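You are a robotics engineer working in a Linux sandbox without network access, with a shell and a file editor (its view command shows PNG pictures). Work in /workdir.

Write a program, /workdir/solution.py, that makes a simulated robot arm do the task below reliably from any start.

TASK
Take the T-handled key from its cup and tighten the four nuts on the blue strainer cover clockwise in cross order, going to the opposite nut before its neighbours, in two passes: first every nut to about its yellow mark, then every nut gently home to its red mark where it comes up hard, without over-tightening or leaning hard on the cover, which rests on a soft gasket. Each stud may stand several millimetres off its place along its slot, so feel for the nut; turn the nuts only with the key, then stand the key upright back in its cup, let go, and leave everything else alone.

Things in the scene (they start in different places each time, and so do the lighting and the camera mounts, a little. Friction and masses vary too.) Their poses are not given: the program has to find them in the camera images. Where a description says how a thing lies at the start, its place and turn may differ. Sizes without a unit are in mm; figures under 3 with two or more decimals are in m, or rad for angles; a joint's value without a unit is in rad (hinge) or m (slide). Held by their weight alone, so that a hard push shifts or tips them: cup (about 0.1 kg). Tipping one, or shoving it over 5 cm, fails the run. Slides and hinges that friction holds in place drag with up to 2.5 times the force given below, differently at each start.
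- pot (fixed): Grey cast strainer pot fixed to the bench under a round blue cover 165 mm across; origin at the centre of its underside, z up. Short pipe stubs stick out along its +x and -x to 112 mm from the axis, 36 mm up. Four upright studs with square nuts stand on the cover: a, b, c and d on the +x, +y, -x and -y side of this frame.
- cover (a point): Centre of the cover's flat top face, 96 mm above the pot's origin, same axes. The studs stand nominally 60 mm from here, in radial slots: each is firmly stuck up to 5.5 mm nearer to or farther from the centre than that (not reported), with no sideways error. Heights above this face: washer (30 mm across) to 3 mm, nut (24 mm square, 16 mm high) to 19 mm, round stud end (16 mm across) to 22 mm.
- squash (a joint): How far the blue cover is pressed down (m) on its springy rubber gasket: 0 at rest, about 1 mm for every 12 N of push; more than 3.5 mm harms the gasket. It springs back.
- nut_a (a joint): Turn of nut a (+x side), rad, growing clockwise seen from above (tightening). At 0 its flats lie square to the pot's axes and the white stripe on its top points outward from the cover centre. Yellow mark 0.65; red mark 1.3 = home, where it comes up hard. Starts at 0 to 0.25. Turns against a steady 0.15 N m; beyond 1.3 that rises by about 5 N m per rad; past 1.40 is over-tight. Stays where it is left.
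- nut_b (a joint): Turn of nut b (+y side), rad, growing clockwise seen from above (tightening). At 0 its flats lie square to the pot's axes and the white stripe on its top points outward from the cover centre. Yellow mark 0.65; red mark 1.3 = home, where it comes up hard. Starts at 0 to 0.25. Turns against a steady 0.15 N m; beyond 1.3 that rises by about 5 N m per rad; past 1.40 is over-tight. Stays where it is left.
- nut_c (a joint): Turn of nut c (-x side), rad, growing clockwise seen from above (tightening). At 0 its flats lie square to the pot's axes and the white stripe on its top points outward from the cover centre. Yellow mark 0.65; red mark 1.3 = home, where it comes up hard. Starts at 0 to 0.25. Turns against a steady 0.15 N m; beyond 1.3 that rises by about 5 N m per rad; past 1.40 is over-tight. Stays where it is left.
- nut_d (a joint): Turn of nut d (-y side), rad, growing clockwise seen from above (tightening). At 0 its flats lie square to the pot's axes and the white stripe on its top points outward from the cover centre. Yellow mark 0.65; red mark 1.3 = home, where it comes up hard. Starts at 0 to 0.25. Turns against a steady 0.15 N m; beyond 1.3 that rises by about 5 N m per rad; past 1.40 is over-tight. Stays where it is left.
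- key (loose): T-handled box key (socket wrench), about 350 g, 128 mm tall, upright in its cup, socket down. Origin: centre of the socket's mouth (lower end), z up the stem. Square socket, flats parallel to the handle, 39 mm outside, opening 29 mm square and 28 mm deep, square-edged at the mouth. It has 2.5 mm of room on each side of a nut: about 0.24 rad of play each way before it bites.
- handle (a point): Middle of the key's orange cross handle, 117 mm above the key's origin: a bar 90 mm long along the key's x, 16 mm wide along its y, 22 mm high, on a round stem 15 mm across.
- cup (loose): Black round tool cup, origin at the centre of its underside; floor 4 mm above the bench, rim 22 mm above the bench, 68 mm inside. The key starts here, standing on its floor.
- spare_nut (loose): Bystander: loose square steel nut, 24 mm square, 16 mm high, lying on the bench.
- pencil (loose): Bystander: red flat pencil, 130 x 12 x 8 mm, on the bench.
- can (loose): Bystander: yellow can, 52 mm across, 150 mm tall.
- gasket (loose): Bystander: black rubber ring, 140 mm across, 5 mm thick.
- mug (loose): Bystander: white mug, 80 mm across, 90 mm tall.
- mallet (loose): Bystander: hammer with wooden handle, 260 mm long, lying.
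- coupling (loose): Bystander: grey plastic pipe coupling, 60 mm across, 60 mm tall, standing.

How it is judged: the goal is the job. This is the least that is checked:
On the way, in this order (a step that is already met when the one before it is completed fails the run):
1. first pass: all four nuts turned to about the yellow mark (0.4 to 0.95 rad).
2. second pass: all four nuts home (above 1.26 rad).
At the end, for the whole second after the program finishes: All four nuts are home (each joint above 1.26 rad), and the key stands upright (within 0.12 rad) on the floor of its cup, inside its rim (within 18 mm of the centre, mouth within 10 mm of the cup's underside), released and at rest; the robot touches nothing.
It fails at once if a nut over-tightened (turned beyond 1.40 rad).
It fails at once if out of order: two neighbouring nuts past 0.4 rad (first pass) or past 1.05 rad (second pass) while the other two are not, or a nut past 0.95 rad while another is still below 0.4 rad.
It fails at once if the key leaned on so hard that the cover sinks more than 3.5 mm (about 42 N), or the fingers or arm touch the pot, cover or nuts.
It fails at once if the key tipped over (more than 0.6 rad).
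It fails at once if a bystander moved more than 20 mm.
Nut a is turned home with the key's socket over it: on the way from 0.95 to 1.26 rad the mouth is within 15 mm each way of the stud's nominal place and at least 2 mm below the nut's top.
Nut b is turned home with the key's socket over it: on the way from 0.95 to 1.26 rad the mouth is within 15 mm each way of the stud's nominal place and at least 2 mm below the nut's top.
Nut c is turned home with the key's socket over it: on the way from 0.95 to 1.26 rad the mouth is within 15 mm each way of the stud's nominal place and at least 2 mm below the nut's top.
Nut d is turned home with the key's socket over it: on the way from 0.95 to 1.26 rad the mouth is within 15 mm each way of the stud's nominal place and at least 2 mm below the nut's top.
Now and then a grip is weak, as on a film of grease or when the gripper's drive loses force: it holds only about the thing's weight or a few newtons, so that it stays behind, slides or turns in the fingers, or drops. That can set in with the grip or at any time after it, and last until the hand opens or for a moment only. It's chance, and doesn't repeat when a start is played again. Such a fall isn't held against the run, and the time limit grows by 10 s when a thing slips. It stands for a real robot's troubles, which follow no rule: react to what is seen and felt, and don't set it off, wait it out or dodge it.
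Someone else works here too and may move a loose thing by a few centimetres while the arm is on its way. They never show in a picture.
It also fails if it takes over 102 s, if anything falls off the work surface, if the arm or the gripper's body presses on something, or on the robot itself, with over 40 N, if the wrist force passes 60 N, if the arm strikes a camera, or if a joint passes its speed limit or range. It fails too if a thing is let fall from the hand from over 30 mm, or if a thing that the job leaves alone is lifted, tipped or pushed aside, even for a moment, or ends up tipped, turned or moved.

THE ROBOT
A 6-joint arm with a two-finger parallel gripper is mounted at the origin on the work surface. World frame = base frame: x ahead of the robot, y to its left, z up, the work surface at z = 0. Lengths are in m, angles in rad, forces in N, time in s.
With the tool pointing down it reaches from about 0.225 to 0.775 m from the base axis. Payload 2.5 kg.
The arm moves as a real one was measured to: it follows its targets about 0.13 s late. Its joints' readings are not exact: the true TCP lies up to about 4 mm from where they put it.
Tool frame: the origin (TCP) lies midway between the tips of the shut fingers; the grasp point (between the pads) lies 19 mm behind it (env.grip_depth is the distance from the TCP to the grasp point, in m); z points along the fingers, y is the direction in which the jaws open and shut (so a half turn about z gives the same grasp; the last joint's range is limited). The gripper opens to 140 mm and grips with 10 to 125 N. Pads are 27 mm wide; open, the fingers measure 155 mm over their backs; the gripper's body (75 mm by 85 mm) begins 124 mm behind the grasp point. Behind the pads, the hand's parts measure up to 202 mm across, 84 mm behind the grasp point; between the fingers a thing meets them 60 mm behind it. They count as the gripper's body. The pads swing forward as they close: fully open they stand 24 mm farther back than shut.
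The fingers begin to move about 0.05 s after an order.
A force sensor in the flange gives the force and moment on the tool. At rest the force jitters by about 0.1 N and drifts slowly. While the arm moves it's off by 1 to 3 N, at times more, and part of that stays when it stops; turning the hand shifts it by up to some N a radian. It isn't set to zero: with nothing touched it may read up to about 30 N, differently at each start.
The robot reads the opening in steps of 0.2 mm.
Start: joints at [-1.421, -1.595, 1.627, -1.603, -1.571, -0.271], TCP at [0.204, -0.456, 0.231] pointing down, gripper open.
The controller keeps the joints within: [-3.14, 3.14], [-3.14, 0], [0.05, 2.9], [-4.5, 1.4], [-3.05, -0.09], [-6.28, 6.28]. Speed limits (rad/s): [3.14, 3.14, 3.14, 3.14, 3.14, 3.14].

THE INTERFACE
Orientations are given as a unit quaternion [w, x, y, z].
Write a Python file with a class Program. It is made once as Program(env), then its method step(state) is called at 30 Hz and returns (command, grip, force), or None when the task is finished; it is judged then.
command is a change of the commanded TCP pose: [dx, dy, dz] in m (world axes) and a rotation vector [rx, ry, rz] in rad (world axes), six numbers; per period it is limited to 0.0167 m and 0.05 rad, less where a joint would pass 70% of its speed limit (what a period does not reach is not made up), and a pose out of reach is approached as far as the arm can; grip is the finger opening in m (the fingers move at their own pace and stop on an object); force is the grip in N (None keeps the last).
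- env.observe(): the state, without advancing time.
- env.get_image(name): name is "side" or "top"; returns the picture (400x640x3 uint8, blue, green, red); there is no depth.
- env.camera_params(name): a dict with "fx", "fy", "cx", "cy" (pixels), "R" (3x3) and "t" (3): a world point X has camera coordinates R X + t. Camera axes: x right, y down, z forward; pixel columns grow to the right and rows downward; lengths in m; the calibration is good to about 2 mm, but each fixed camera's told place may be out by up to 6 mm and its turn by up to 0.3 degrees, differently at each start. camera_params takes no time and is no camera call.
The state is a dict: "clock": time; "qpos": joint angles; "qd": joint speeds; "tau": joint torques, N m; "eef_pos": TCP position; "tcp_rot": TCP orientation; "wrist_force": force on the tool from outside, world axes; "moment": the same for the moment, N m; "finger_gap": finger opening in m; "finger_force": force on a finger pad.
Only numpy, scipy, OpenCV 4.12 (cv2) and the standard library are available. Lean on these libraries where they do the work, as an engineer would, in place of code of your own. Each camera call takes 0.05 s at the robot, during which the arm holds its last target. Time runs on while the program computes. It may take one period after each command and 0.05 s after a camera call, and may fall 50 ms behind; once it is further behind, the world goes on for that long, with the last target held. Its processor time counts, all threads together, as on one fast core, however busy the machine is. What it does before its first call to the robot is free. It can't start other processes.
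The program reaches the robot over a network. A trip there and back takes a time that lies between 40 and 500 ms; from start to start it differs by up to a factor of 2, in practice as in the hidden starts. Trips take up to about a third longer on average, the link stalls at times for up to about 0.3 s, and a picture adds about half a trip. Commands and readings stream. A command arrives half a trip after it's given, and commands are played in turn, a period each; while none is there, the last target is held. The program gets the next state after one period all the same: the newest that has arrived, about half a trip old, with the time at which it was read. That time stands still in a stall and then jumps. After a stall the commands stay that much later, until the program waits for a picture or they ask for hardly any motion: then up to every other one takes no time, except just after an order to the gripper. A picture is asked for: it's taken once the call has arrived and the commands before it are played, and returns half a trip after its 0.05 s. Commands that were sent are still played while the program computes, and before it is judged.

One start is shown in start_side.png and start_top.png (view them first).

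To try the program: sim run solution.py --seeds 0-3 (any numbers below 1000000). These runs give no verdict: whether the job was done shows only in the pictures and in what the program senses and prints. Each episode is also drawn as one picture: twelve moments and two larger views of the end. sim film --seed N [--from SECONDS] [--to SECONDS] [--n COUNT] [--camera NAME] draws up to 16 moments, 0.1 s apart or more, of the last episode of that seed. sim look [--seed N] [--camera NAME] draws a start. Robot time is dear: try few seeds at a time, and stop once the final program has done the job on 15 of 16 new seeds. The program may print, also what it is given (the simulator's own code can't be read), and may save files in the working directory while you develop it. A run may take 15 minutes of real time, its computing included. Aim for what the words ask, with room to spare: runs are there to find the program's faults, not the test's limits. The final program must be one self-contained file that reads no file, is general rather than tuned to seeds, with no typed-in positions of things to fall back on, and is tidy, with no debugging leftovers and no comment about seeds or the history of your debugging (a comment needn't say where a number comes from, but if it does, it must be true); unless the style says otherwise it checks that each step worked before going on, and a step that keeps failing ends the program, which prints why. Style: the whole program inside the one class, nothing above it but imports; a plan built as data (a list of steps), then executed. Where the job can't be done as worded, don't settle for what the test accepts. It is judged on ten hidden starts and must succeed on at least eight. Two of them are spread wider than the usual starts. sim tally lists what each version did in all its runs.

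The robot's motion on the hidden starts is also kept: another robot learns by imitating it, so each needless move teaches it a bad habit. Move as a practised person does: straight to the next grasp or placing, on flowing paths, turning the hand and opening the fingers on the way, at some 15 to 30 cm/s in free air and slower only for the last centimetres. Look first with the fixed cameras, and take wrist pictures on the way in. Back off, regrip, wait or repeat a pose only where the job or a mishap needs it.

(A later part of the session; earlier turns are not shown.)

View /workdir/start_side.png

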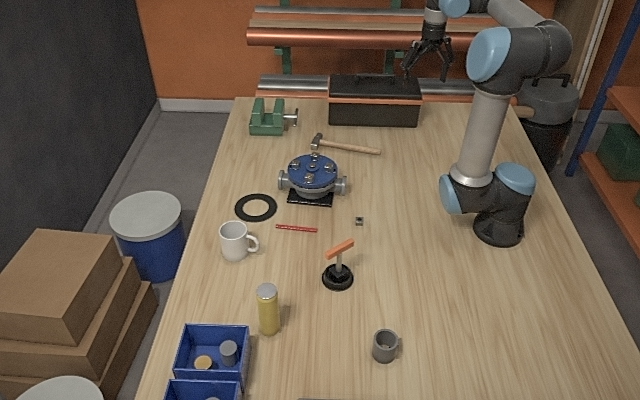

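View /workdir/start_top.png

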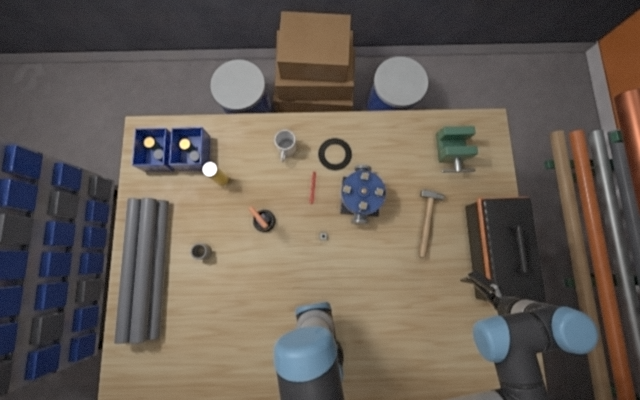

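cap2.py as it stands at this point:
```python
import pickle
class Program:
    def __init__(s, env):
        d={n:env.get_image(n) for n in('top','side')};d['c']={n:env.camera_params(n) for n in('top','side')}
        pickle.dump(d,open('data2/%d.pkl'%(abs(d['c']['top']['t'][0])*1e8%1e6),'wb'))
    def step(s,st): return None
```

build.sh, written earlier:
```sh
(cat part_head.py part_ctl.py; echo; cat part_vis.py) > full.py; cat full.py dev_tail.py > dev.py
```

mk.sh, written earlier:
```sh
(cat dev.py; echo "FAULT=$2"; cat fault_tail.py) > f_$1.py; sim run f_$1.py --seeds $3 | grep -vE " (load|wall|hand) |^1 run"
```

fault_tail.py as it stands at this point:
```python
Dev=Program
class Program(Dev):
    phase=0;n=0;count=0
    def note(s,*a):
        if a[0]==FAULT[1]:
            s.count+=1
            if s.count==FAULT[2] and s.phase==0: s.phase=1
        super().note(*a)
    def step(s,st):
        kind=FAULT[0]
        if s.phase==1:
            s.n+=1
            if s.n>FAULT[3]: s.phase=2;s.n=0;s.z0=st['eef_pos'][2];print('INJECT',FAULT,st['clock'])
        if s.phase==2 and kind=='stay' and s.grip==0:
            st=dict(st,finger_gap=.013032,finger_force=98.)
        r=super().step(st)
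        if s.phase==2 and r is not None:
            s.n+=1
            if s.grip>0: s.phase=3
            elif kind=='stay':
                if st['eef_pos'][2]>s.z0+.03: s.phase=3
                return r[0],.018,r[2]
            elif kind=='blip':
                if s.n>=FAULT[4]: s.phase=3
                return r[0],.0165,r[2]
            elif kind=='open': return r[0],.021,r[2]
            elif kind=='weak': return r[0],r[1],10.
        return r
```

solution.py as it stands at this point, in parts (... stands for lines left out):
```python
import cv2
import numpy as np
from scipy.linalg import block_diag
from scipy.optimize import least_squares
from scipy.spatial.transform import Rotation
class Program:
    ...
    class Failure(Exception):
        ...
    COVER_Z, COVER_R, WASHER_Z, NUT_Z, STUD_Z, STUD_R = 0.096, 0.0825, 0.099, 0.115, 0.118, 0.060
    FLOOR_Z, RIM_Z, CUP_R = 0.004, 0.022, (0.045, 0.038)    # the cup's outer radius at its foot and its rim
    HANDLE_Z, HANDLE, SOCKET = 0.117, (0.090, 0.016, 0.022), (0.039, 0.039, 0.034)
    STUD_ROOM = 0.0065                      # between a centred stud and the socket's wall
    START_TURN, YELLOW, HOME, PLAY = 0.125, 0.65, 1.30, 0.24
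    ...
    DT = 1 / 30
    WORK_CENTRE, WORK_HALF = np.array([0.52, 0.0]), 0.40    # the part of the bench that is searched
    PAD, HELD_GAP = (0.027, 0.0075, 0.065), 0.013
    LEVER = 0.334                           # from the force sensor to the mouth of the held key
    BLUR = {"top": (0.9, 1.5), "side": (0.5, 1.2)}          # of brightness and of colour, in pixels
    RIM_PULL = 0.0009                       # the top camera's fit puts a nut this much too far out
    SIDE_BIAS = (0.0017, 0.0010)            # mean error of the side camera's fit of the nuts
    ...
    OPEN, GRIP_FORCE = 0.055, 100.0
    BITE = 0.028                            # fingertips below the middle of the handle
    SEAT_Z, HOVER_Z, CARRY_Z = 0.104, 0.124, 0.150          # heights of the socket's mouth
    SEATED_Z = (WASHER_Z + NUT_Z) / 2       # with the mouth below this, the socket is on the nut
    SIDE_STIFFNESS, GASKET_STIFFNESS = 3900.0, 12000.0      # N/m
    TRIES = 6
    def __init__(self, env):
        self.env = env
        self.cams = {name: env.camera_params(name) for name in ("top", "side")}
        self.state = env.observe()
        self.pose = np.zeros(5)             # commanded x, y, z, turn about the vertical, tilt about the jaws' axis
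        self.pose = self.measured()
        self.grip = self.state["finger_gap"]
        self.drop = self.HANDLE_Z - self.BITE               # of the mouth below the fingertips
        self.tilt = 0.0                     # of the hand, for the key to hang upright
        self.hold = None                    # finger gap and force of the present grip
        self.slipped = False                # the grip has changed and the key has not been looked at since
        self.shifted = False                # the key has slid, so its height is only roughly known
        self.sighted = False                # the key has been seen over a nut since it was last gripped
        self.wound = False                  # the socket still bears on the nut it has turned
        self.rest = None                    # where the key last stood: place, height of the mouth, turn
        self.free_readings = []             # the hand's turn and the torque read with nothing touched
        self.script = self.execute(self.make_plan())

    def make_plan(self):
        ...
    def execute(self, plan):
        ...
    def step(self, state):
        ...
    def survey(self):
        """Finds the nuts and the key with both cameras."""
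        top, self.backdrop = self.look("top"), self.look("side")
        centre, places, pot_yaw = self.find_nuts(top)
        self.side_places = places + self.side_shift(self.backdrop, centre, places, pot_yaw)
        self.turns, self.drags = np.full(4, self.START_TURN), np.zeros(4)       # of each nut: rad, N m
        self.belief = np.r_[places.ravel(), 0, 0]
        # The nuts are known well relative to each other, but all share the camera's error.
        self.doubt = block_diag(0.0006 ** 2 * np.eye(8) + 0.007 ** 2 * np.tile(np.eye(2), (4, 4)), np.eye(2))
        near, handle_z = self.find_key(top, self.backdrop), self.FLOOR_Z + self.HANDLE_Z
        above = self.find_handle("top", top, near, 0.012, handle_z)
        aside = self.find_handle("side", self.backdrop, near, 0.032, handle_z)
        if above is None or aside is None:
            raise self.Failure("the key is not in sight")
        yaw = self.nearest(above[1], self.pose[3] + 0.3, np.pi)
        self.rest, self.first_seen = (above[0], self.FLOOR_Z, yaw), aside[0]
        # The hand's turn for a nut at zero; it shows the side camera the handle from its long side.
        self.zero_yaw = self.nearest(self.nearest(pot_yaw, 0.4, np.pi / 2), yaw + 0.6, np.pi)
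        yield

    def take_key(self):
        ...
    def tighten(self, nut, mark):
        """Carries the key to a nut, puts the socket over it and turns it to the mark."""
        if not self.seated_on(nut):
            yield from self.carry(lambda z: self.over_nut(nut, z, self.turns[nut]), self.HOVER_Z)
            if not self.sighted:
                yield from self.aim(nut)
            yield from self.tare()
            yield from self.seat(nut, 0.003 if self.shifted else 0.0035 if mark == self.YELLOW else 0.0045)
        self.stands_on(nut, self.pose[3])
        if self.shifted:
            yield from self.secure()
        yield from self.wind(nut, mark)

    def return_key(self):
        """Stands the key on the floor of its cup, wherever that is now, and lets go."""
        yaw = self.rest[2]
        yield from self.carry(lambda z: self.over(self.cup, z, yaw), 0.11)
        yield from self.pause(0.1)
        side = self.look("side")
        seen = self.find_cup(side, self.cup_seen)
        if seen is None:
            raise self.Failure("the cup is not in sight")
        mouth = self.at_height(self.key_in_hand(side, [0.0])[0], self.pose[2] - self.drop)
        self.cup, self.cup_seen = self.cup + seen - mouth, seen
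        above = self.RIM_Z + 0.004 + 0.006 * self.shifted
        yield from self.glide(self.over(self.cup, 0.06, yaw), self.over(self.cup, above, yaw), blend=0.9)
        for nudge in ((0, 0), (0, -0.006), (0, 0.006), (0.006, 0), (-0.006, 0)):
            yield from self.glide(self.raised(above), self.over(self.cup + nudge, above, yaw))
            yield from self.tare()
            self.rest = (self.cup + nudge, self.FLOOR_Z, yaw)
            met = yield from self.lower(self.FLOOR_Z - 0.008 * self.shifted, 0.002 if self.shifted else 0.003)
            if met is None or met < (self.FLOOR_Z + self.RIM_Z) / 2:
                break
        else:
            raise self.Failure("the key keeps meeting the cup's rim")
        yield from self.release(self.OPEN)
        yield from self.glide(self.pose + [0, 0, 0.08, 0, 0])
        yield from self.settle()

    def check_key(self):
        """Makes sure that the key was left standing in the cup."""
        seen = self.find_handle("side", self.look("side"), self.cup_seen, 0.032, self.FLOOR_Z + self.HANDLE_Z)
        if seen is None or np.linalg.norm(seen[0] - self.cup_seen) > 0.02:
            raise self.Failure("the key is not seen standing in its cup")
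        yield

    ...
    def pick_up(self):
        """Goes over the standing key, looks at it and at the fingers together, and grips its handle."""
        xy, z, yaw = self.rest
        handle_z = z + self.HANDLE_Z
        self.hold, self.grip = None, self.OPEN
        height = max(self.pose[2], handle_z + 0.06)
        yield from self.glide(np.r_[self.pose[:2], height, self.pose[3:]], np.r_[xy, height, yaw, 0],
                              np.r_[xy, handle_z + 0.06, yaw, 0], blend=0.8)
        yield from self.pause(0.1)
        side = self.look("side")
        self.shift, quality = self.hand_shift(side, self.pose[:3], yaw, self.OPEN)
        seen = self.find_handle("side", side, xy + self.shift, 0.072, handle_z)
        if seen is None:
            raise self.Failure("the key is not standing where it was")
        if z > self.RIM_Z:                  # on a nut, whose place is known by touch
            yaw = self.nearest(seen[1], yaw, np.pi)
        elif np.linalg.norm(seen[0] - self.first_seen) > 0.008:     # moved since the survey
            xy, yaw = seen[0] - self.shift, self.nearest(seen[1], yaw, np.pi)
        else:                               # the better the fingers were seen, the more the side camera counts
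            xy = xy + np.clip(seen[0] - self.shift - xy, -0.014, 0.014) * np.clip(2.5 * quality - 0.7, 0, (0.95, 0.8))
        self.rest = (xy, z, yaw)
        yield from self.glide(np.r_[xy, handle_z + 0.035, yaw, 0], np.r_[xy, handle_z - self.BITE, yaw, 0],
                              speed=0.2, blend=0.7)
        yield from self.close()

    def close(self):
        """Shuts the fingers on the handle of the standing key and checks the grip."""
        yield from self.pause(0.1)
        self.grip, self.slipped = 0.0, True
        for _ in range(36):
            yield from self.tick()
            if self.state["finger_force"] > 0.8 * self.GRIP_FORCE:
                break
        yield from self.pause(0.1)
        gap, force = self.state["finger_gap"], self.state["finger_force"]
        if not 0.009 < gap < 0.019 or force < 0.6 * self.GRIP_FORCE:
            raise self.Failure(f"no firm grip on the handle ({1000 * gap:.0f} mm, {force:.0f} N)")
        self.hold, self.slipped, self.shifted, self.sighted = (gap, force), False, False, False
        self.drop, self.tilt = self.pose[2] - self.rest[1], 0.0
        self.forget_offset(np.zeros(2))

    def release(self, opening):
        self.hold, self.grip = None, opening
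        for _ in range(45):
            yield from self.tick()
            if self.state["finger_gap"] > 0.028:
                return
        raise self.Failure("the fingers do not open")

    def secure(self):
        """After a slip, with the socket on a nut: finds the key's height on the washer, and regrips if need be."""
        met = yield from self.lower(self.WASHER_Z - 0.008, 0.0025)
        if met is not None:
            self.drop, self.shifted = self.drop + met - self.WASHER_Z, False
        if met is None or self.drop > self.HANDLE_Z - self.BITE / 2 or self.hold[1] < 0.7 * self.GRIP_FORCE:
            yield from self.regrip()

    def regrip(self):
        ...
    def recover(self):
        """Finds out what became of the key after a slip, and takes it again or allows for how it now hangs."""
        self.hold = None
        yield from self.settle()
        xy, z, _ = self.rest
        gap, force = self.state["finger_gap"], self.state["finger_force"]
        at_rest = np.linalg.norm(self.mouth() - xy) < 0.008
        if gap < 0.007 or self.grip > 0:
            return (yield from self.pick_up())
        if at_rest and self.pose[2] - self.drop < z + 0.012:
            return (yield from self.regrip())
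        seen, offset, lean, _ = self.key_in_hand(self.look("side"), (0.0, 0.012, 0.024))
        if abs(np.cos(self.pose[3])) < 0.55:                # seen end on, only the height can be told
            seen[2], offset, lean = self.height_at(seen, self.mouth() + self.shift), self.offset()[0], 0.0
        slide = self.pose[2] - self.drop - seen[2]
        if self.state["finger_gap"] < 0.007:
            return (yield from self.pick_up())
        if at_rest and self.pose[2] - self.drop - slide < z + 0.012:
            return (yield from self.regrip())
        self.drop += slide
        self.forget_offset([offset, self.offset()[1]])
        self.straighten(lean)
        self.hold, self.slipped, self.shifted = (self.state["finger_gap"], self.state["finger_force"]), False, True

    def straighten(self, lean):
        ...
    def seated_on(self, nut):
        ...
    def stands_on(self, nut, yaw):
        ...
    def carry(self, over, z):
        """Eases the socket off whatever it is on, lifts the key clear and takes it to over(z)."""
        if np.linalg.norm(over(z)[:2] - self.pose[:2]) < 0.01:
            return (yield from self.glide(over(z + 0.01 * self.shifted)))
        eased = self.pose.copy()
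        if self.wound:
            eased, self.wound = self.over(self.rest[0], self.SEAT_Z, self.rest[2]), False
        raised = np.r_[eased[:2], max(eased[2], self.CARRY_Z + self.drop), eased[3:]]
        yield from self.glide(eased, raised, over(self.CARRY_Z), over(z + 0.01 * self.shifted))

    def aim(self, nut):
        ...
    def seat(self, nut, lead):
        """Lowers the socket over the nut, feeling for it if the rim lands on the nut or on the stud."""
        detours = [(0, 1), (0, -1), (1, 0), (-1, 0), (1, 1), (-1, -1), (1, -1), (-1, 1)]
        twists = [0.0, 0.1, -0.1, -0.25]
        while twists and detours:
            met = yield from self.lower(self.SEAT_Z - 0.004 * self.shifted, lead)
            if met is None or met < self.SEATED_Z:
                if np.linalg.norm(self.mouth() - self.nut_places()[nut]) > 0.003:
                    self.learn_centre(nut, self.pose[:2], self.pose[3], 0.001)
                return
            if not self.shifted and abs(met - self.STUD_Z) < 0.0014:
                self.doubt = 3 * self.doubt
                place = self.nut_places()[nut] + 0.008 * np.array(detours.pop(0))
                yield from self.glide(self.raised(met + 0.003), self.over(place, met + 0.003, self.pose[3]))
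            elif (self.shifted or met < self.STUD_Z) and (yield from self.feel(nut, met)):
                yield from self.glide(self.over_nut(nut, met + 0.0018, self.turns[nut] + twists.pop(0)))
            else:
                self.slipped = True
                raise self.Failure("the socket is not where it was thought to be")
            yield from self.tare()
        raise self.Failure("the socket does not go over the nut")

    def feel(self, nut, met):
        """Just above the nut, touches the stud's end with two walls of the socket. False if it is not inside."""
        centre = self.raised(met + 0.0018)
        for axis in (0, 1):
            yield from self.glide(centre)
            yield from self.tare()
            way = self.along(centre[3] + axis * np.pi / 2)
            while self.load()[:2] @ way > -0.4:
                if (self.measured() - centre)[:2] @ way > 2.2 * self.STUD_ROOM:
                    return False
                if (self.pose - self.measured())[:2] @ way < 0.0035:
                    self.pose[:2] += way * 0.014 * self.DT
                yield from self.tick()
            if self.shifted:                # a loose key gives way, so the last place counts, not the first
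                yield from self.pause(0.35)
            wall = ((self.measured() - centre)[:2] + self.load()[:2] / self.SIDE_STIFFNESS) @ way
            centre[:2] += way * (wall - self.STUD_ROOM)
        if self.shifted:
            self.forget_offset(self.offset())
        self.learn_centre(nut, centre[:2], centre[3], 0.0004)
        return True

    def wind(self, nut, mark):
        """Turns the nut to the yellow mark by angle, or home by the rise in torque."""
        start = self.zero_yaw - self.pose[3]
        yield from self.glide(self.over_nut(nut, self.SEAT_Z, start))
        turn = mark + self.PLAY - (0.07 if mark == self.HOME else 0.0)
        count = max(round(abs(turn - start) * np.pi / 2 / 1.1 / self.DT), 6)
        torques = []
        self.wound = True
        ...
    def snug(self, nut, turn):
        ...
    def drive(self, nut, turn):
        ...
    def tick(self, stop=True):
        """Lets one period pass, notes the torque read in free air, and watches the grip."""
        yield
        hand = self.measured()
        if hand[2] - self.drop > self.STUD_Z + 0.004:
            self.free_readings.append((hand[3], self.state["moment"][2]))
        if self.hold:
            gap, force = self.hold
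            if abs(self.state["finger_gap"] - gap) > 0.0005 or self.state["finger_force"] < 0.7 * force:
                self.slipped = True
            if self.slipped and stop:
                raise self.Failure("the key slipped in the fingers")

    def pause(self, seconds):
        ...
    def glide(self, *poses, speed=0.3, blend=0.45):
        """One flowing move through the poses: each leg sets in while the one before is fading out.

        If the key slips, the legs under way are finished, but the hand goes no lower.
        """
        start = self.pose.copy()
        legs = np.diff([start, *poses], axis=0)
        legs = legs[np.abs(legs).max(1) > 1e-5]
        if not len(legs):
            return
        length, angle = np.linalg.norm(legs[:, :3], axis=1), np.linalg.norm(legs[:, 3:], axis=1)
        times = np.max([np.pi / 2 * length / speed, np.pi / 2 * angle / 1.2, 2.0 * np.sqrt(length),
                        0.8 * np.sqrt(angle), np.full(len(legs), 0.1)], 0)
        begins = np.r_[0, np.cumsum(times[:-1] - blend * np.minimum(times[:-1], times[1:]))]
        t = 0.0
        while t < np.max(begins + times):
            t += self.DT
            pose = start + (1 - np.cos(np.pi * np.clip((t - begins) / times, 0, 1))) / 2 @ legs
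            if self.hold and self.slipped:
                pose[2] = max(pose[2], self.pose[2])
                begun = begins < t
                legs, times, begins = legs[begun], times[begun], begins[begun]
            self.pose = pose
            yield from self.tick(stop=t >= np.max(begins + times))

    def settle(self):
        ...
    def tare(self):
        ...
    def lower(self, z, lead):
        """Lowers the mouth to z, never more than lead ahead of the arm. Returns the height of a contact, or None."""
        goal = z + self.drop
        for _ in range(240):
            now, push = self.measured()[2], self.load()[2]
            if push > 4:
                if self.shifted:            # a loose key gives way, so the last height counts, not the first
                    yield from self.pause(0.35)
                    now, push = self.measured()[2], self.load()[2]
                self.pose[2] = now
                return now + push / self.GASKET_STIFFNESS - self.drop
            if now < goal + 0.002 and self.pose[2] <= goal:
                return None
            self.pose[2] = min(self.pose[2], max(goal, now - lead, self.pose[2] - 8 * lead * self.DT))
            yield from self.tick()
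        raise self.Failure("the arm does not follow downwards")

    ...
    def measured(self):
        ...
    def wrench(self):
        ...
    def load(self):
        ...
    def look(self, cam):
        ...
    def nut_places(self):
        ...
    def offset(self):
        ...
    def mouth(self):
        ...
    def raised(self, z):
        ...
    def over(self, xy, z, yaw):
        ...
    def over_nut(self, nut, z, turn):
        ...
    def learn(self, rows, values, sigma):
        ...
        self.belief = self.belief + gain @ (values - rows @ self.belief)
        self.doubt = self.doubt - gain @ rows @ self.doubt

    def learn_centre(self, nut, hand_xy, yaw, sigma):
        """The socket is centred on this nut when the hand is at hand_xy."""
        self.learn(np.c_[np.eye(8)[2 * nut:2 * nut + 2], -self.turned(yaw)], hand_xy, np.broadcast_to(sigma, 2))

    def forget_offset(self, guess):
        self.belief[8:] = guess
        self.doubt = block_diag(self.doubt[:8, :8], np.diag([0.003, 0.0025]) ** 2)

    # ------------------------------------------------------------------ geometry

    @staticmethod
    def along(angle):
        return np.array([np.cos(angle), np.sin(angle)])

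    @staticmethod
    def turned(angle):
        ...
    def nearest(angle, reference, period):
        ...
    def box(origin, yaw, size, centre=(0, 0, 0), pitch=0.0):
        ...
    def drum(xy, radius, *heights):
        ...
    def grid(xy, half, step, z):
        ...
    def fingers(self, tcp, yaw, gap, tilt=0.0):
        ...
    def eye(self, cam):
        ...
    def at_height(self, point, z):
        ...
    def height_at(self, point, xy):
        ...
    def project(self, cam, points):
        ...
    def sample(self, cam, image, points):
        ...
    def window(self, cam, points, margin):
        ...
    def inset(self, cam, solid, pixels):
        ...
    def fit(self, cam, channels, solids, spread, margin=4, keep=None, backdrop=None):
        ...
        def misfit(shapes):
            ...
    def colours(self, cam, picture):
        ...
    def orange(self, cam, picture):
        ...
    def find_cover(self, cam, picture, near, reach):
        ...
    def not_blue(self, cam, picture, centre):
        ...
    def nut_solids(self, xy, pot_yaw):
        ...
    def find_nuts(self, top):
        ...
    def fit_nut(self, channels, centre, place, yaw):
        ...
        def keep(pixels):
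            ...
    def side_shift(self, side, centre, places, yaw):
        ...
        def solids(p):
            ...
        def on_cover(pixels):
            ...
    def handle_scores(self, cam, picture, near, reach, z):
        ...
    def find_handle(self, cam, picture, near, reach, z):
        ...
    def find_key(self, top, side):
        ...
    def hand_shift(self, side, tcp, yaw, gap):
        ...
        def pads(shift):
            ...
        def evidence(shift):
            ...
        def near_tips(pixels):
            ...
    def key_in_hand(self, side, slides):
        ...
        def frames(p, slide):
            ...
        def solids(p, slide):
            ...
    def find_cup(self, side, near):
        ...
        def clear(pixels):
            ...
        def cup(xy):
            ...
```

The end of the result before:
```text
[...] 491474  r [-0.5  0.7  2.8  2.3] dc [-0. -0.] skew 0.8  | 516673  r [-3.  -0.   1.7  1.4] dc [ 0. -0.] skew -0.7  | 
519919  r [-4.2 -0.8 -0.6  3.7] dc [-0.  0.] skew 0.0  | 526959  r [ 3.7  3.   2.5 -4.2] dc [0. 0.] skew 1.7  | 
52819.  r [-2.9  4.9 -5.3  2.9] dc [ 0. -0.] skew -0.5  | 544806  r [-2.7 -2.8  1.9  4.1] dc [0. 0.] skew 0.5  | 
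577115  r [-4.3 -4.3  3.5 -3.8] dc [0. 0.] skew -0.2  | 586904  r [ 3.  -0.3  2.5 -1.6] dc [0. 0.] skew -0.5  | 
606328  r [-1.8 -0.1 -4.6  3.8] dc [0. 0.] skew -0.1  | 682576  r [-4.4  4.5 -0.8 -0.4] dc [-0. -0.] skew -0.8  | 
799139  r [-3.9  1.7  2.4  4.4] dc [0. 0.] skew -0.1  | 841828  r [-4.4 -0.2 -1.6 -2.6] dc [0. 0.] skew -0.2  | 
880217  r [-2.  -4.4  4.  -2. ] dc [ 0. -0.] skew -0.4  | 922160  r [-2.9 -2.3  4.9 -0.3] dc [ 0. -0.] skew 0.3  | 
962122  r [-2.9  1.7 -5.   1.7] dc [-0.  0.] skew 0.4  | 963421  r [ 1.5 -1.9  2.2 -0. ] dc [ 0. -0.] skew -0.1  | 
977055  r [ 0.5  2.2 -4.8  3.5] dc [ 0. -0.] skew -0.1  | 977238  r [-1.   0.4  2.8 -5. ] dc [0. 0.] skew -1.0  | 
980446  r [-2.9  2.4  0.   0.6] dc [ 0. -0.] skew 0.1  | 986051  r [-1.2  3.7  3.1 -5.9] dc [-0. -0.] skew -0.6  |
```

```bash
cd /workdir; python3 - <<'E'
def rep(a,b):
    global s
    assert s.count(a)==1,(s.count(a),a); s=s.replace(a,b)
old=open('full_old.py').read()
open('part_vis.py','w').write(old[old.index("    # ------------------------------------------------------------------ geometry"):])

s=open('part_head.py').read()
rep("        self.sighted = False ","""        self.dipped = False                 # the finger force has dropped during this grip
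        self.loose = False                  # the grip is weak, or cannot be shown to be firm again
        self.missed = False                 # the loose key did not go over the nut
        self.sighted = False """)
rep("TRIES = 6","TRIES = 8")
open('part_head.py','w').write(s)

s=open('part_ctl.py').read()
rep('''        # The nuts are known well relative to each other, but all share the camera's error.
        self.doubt = block_diag(0.0006 ** 2 * np.eye(8) + 0.007 ** 2 * np.tile(np.eye(2), (4, 4)), np.eye(2))
''','''        self.doubt = np.zeros((10, 10))
        self.doubt_nuts(0.007)
''')
rep('''    def forget_offset(''','''    def doubt_nuts(self, sigma):
        """The nuts' places are good relative to each other, but share an error of about sigma."""
        self.doubt[:8, :8] += 0.0006 ** 2 * np.eye(8) + sigma ** 2 * np.tile(np.eye(2), (4, 4))

    def forget_offset(''')
rep('''        if not self.seated_on(nut):
''','''        if self.missed:
            yield from self.stand_in_cup()
            yield from self.regrip()
            self.doubt_nuts(0.002)
        if not self.seated_on(nut):
''')
a=s.index("    def return_key");b=s.index("    def check_key")
body=s[a:b]
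inner=body[body.index("        yaw = self.rest[2]"):body.index("        yield from self.release(self.OPEN)")]
s=s[:a]+'''    def return_key(self):
        """Stands the key in its cup, lets go and lifts the hand clear."""
        self.note('return')
        yield from self.stand_in_cup()
        yield from self.release(self.OPEN)
        yield from self.glide(self.pose + [0, 0, 0.08, 0, 0])
        yield from self.settle()

'''+s[b:]
inner=inner.replace("yaw = self.rest[2]","yaw = self.rest[2] if self.wound else self.pose[3]").replace('''                break
        else:
            raise''','''                return
        raise''')
rep("    def secure(self):",'''    def stand_in_cup(self):
        """Lowers the key to the floor of its cup, wherever that is now."""
'''+inner+"\n    def secure(self):")
rep("        self.hold, self.slipped, self.shifted, self.sighted = (gap, force), False, False, False\n",
"        self.hold = (gap, force)\n        self.slipped = self.shifted = self.dipped = self.loose = self.missed = self.sighted = False\n")
rep('''        yield from self.pause(0.1)
        gap, force =''','''        yield from self.pause(0.13)
        gap, force =''')
rep("if met is None or self.drop > self.HANDLE_Z - self.BITE / 2 or self.hold[1] < 0.7 * self.GRIP_FORCE:","if met is None or self.loose or self.drop > self.HANDLE_Z - self.BITE / 2:")
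rep('''        gap, force = self.state["finger_gap"], self.state["finger_force"]
        self.note('recover', gap * 1000, force)
''','''        self.note('recover', self.state["finger_gap"] * 1000, self.state["finger_force"])
''')
rep("if gap < 0.007 or self.grip > 0:",'if self.state["finger_gap"] < 0.007 or self.grip > 0:')
rep('''        self.hold, self.slipped, self.shifted = (self.state["finger_gap"], self.state["finger_force"]), False, True
''','''        self.hold, self.slipped, self.shifted = (self.state["finger_gap"], self.state["finger_force"]), False, True
        self.loose = not (self.dipped and self.state["finger_force"] > 0.9 * self.GRIP_FORCE)
''')
rep('''            if not self.shifted and abs(met''','''            if self.loose:
                self.missed = True
                raise self.Failure("the key hangs too loose to feel for the nut")
            if not self.shifted and abs(met''')
rep('''                self.slipped = True
                raise self.Failure("the socket is not where it was thought to be")''','''                self.slipped, self.dipped, self.missed = True, False, True
                raise self.Failure("the key gives way, or is not where it was thought to be")''')
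a=s.index("    def feel(");b=s.index("    def wind(")
s=s[:a]+'''    def feel(self, nut, met):
        """Just above the nut, touches the stud's end with two walls of the socket. False if it meets nothing firm."""
        self.note('feel')
        centre = self.raised(met + 0.0018)
        for axis in (0, 1):
            yield from self.glide(centre)
            yield from self.tare()
            way = self.along(centre[3] + axis * np.pi / 2)
            travel = free = push = 0.0
            while push < 1.8:
                if push < 0.3:
                    free = travel
                if travel > min(2.2 * self.STUD_ROOM, free + 0.0025):
                    return False
                if (self.pose - self.measured())[:2] @ way < 0.0032:
                    self.pose[:2] += way * 0.014 * self.DT
                yield from self.tick()
                travel, push = (self.measured() - centre)[:2] @ way, -self.load()[:2] @ way
            error = travel - push / self.SIDE_STIFFNESS - self.STUD_ROOM
            self.note('wall', way, error * 1000)
            centre[:2] += way * error
        self.learn_centre(nut, centre[:2], centre[3], 0.0004)
        return True

'''+s[b:]
rep('''                if self.shifted:            # a loose key gives way, so the last height counts, not the first
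                    yield from self.pause(0.35)
                    now, push = self.measured()[2], self.load()[2]
''','')
rep('''            if abs(self.state["finger_gap"] - gap) > 0.0005 or self.state["finger_force"] < 0.7 * force:
                self.slipped = True
''','''            dip = self.state["finger_force"] < 0.8 * force
            self.dipped |= dip
            self.slipped |= dip or abs(self.state["finger_gap"] - gap) > (0.0005 if self.shifted else 0.0001)
''')
rep('''        begins = np.r_[0,''','''        if self.hold and self.loose:
            times *= 1.4
        begins = np.r_[0,''')
rep('''        if np.linalg.norm(over(z)[:2] - self.pose[:2]) < 0.01:
''','''        if np.linalg.norm(over(z)[:2] - self.pose[:2]) < 0.002:
''')
rep("""        yield from self.glide(eased, raised, over(self.CARRY_Z), over(z + 0.01 * self.shifted))""","""        yield from self.glide(eased, raised, over(self.CARRY_Z), goal)""")
rep('''        if np.linalg.norm(over(z)[:2] - self.pose[:2]) < 0.002:
            return (yield from self.glide(over(z + 0.01 * self.shifted)))
''','''        goal = over(z + 0.008 * self.shifted)
        if np.linalg.norm(goal[:2] - self.pose[:2]) < 0.015:
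            return (yield from self.glide(np.r_[self.pose[:2], max(goal[2], self.pose[2]), self.pose[3:]], goal))
''')
open('part_ctl.py','w').write(s)
s=open('fault_tail.py').read()
s=s.replace("    def step(s,st):","""    def recover(s):
        yield from super().recover()
        if FAULT[0]=='weak' and s.shifted: s.belief[9]+=.004
    def step(s,st):""")
open('fault_tail.py','w').write(s)
E
sh build.sh; awk 'length>120{print FILENAME":"NR}' solution.py; sh mk.sh e "('weak','tighten',3,15)" 22; sh mk.sh b "('blip','tighten',1,40,2)" 23; cat dev.py t_move.py > f_m.py; sim run f_m.py --seeds 20 | grep -vE " load "
```

```text
seed 22: ran (72.5 s, 0.64 s of it while the program computed)
  peaks (forces smoothed over 0.04 s; joint_speed as a share of its limit): {'wrist_N': 12.3, 'joint_speed': 0.49}
  printed:
    6.0 closed 13.032 98.3529
    8.7 sight 0.1146 2.7023 -0.001 0.841 [-1.598 -2.086]
    INJECT ('weak', 'tighten', 3, 15) 16.4417
    tighten[1, 0.65]: the key slipped in the fingers
    17.4 recover 13.937 67.8692
    17.6 slid 1.0684 1.5353 -0.0101
    20.3 met 0.1141
    tighten[1, 0.65]: the key hangs too loose to feel for the nut
    22.7 cup [3.201 7.823] [0.773 3.579]
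    26.9 floor 0.0041
    26.9 regrip
    27.9 closed 13.032 97.5602
    30.0 sight -0.8271 1.8231 0.0077 0.7069 [-0.072 -1.135]
    30.9 met 0.1148
    46.6 home 1.6117 0.3563 0.1982 [ 0.658 -0.164  0.462  0.555]
    52.6 home 1.5918 0.1991 0.1694 [ 0.568 -0.222 -0.129  0.368]
    58.5 home 1.5918 0.2758 0.1689 [ 0.603 -0.076  0.072  0.445]
    64.5 home 1.5975 0.3017 0.1908 [ 0.45  -0.222 -0.575  0.493]
    67.2 cup [-1.376 -4.909] [ 0.046 -0.01 ]
    69.7 floor None
    71.1 check [-0.032 -0.356]
    done: four nuts home, key back in its cup
    logs/90044.pkl
seed 22 drawn, picture: /workdir/pics/film_80_22.png
seed 23: ran (59.5 s, 0.58 s of it while the program computed)
  peaks (forces smoothed over 0.04 s; joint_speed as a share of its limit): {'wrist_N': 7.23, 'joint_speed': 0.51}
  printed:
    4.5 closed 13.032 97.6269
    INJECT ('blip', 'tighten', 1, 40, 2) 5.8917
    tighten[0, 0.65]: the key slipped in the fingers
    6.7 recover 11.946 100.0018
    7.0 slid 11.9229 -0.7558 -0.0179
    7.7 sight -2.645 0.0794 -0.0189 0.8329 [-3.698  2.864]
    11.5 secure 0.096
    32.5 home 1.606 0.3825 0.161 [ 0.613 -0.013  0.256  0.543]
    38.9 home 1.606 0.3068 0.1612 [ 0.476 -0.084  0.497  0.468]
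    45.4 home 1.589 0.1959 0.2 [0.545 0.08  0.852 0.396]
    51.7 home 1.5947 0.2104 0.1631 [ 0.468 -0.061  0.204  0.373]
    53.7 cup [-1.225  2.705] [-2.297  4.091]
    56.7 floor None
    58.1 check [ 1.321 -0.842]
    done: four nuts home, key back in its cup
    logs/18977.pkl
seed 23 drawn, picture: /workdir/pics/film_81_23.png
seed 20: ran (63.98 s, 0.5 s of it while the program computed)
  peaks (forces smoothed over 0.04 s; joint_speed as a share of its limit): {'wrist_N': 9.8, 'joint_speed': 0.54}
  printed:
    4.2 hand [  6.897 -13.32 ] 0.6469 top [0.557 0.023] -1.2632 side [0.563 0.019] (array([0.533, 0.045]), np.float64(1.6739712049098094))
    5.6 closed 13.032 98.4931
    8.1 sight 7.4263 0.3392 -0.0039 0.7272 [-8.315 14.279]
    9.5 met 0.1153
    10.7 wall [ 0.965 -0.262] -0.5563
    11.5 wall [0.262 0.965] -6.3218
    21.2 met 0.1149
    22.5 wall [ 0.965 -0.262] 0.9069
    23.8 wall [0.262 0.965] -2.3189
    37.3 home 1.6032 0.2831 0.1995 [ 0.415 -0.575  0.131  0.483]
    43.5 home 1.6032 0.2287 0.1889 [ 0.403 -0.554 -0.318  0.418]
    49.6 home 1.5947 0.2418 0.1822 [ 0.546 -0.503  0.41   0.424]
    55.7 home 1.5975 0.258 0.201 [ 0.334 -0.413  0.341  0.459]
    58.5 cup [ 29.989 -34.923] [ 30.496 -24.655]
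    61.3 floor None
    62.5 check [ 1.125 -0.65 ]
    done: four nuts home, key back in its cup
    logs/85462.pkl
seed 20 drawn, picture: /workdir/pics/film_82_20.png
1 run
```

```bash
cd /workdir; python3 - <<'E'
s=open('part_ctl.py').read()
a='''        self.note('return')
        yield from self.stand_in_cup()
'''
assert a in s
s=s.replace(a,'''        self.note('return')
        if self.pose[2] - self.drop > self.FLOOR_Z + 0.002:
            yield from self.stand_in_cup()
''')
open('part_ctl.py','w').write(s)
E
sh build.sh; sim run solution.py --seeds 200-207 | grep -v "printed:"
```

```text
seed 200: ran (60.2 s, 0.51 s of it while the program computed)
  peaks (forces smoothed over 0.04 s; joint_speed as a share of its limit): {'wrist_N': 6.57, 'joint_speed': 0.49}
    done: four nuts home, key back in its cup
seed 201: ran (59.33 s, 0.51 s of it while the program computed)
  peaks (forces smoothed over 0.04 s; joint_speed as a share of its limit): {'wrist_N': 11.95, 'joint_speed': 0.49}
    done: four nuts home, key back in its cup
seed 202: ran (56.7 s, 0.48 s of it while the program computed)
  peaks (forces smoothed over 0.04 s; joint_speed as a share of its limit): {'wrist_N': 6.72, 'joint_speed': 0.49}
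    done: four nuts home, key back in its cup
seed 203: ran (62.1 s, 0.62 s of it while the program computed)
  peaks (forces smoothed over 0.04 s; joint_speed as a share of its limit): {'wrist_N': 10.17, 'joint_speed': 0.52}
    done: four nuts home, key back in its cup
seed 204: ran (54.82 s, 0.51 s of it while the program computed)
  peaks (forces smoothed over 0.04 s; joint_speed as a share of its limit): {'wrist_N': 8.17, 'joint_speed': 0.48}
    done: four nuts home, key back in its cup
seed 205: ran (55.62 s, 0.55 s of it while the program computed)
  peaks (forces smoothed over 0.04 s; joint_speed as a share of its limit): {'wrist_N': 7.74, 'joint_speed': 0.45}
    done: four nuts home, key back in its cup
seed 206: ran (78.77 s, 0.99 s of it while the program computed)
  peaks (forces smoothed over 0.04 s; joint_speed as a share of its limit): {'wrist_N': 12.3, 'joint_speed': 0.49}
    tighten[0, 0.65]: the key slipped in the fingers
    tighten[0, 0.65]: the key slipped in the fingers
    tighten[0, 0.65]: the key hangs too loose to feel for the nut
    done: four nuts home, key back in its cup
seed 207: ran (59.53 s, 0.58 s of it while the program computed)
  peaks (forces smoothed over 0.04 s; joint_speed as a share of its limit): {'wrist_N': 5.61, 'joint_speed': 0.5}
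    done: four nuts home, key back in its cup
seed 200 drawn, picture: /workdir/pics/film_90_200.png
seed 201 drawn, picture: /workdir/pics/film_90_201.png
seed 202 drawn, picture: /workdir/pics/film_90_202.png
seed 203 drawn, picture: /workdir/pics/film_90_203.png
seed 204 drawn, picture: /workdir/pics/film_90_204.png
seed 205 drawn, picture: /workdir/pics/film_90_205.png
seed 206 drawn, picture: /workdir/pics/film_90_206.png
seed 207 drawn, picture: /workdir/pics/film_90_207.png
8 run
```

```bash
cd /workdir; sim run solution.py --seeds 208-215 | grep -vE "printed:|drawn"; sim tally | tail -3
```

View /workdir/pics/film_90_206.png

```text
seed 208: ran (58.63 s, 0.82 s of it while the program computed)
  peaks (forces smoothed over 0.04 s; joint_speed as a share of its limit): {'wrist_N': 6.9, 'joint_speed': 0.49}
    tighten[0, 0.65]: the key slipped in the fingers
    done: four nuts home, key back in its cup
seed 209: ran (59.03 s, 0.42 s of it while the program computed)
  peaks (forces smoothed over 0.04 s; joint_speed as a share of its limit): {'wrist_N': 5.84, 'joint_speed': 0.47}
    done: four nuts home, key back in its cup
seed 210: ran (64.43 s, 0.53 s of it while the program computed)
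  peaks (forces smoothed over 0.04 s; joint_speed as a share of its limit): {'wrist_N': 7.31, 'joint_speed': 0.5}
    done: four nuts home, key back in its cup
seed 211: ran (61.12 s, 0.45 s of it while the program computed)
  peaks (forces smoothed over 0.04 s; joint_speed as a share of its limit): {'wrist_N': 5.96, 'joint_speed': 0.49}
    done: four nuts home, key back in its cup
seed 212: ran (62.39 s, 0.45 s of it while the program computed)
  peaks (forces smoothed over 0.04 s; joint_speed as a share of its limit): {'wrist_N': 6.5, 'joint_speed': 0.48}
    done: four nuts home, key back in its cup
seed 213: ran (66.03 s, 0.78 s of it while the program computed)
  peaks (forces smoothed over 0.04 s; joint_speed as a share of its limit): {'wrist_N': 9.36, 'joint_speed': 0.5}
    tighten[0, 0.65]: the key slipped in the fingers
    done: four nuts home, key back in its cup
seed 214: ran (4.87 s, 0.49 s of it while the program computed)
  peaks (forces smoothed over 0.04 s; joint_speed as a share of its limit): {'wrist_N': 0.02, 'joint_speed': 0.0}
    survey: the side camera does not see the blue cover
    survey: the side camera does not see the blue cover
    survey: the side camera does not see the blue cover
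    survey: the side camera does not see the blue cover
    survey: the side camera does not see the blue cover
    survey: the side camera does not see the blue cover
    survey: the side camera does not see the blue cover
    survey: the side camera does not see the blue cover
    stopped: this step keeps failing
seed 215: ran (5.31 s, 0.53 s of it while the program computed)
  peaks (forces smoothed over 0.04 s; joint_speed as a share of its limit): {'wrist_N': 0.02, 'joint_speed': 0.0}
    survey: the side camera does not see the blue cover
    survey: the side camera does not see the blue cover
    survey: the side camera does not see the blue cover
    survey: the side camera does not see the blue cover
    survey: the side camera does not see the blue cover
    survey: the side camera does not see the blue cover
    survey: the side camera does not see the blue cover
    survey: the side camera does not see the blue cover
    stopped: this step keeps failing
8 run
version 23, f_b.py: 1 runs, on seeds 23; peak wrist force 7 N, highest fall 0 mm, largest shift of a thing to be left alone 0 mm
version 24, f_m.py: 1 runs, on seeds 20; peak wrist force 10 N, highest fall 0 mm, largest shift of a thing to be left alone 0 mm
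version 25, solution.py as it stands: 16 runs, on seeds 200-215; peak wrist force 12 N, highest fall 0 mm, largest shift of a thing to be left alone 0 mm
```

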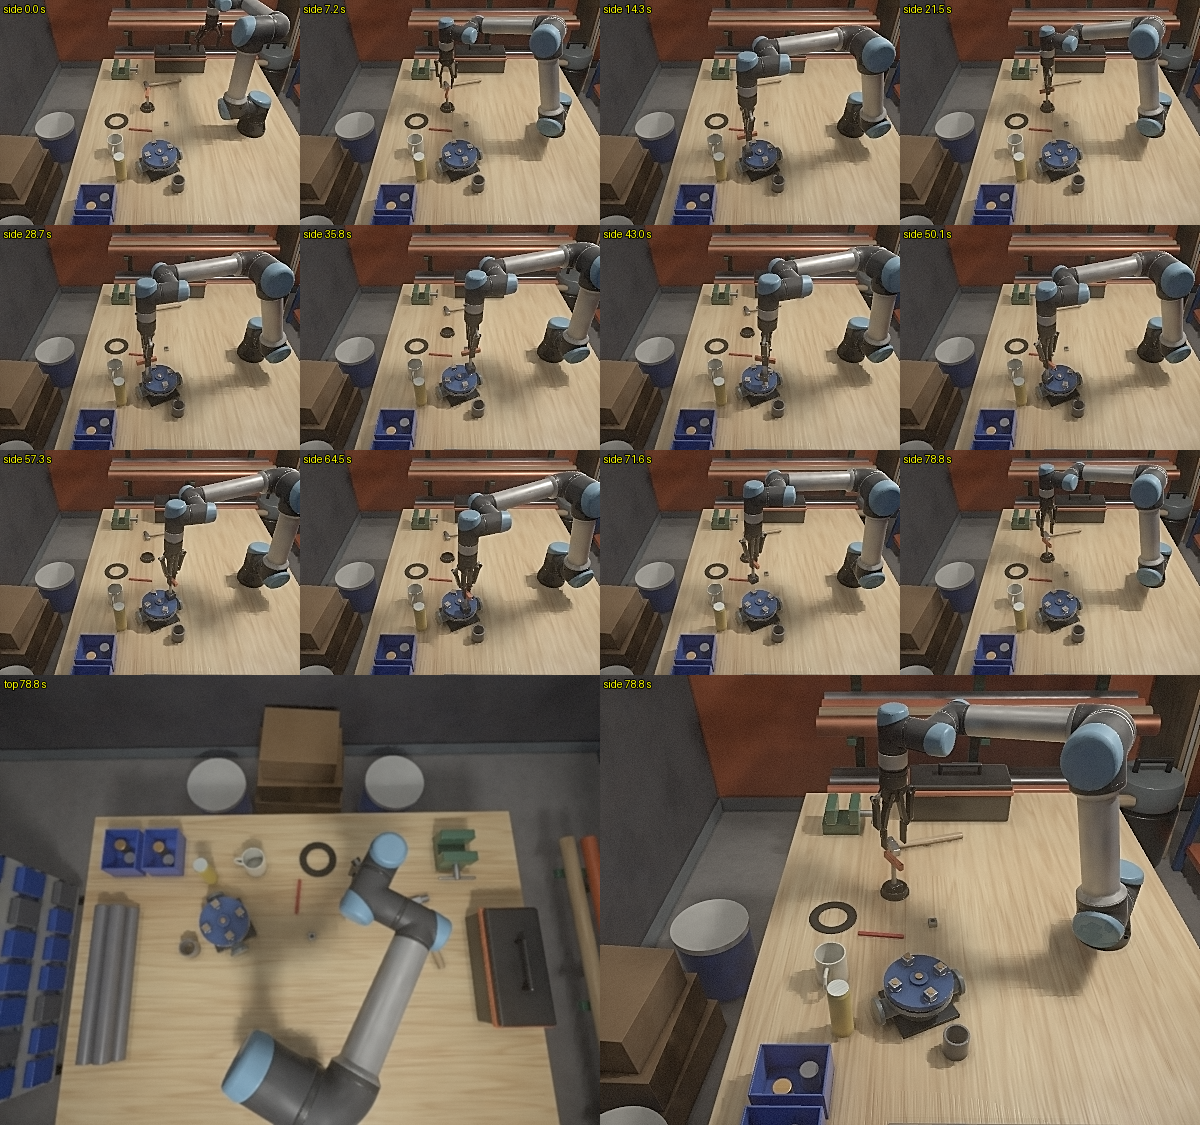

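```bash
cd /workdir; ls data2 > before.txt; sim run cap2.py --seeds 214-215 | grep -c ": ran"; ls data2 | grep -vxFf before.txt > new.txt; cat new.txt; python3 - <<'E'
from full import *
import pickle
v=Program.__new__(Program);o=[]
for f in open('new.txt').read().split():
    d=pickle.load(open('data2/'+f,'rb'));v.cams=d['c'];c,E,y=v.find_nuts(d['top']);r=[]
    for n in('top','side'):
        u,w=v.project(n,np.r_[c,.096]).astype(int);r.append(cv2.resize(d[n][w-50:w+50,u-50:u+50],None,fx=4,fy=4,interpolation=2))
        print(n,np.median(v.sample(n,d[n],v.grid(c,.05,.004,.096)).reshape(-1,3),0))
    o.append(np.hstack([d['side']]+r))
cv2.imwrite('z.png',np.vstack(o))
E
```

View /workdir/z.png

```text
2
538865.pkl
882623.pkl
top [115.  89.  77.]
side [117. 111. 117.]
top [113.  96.  88.]
side [180. 183. 187.]
```

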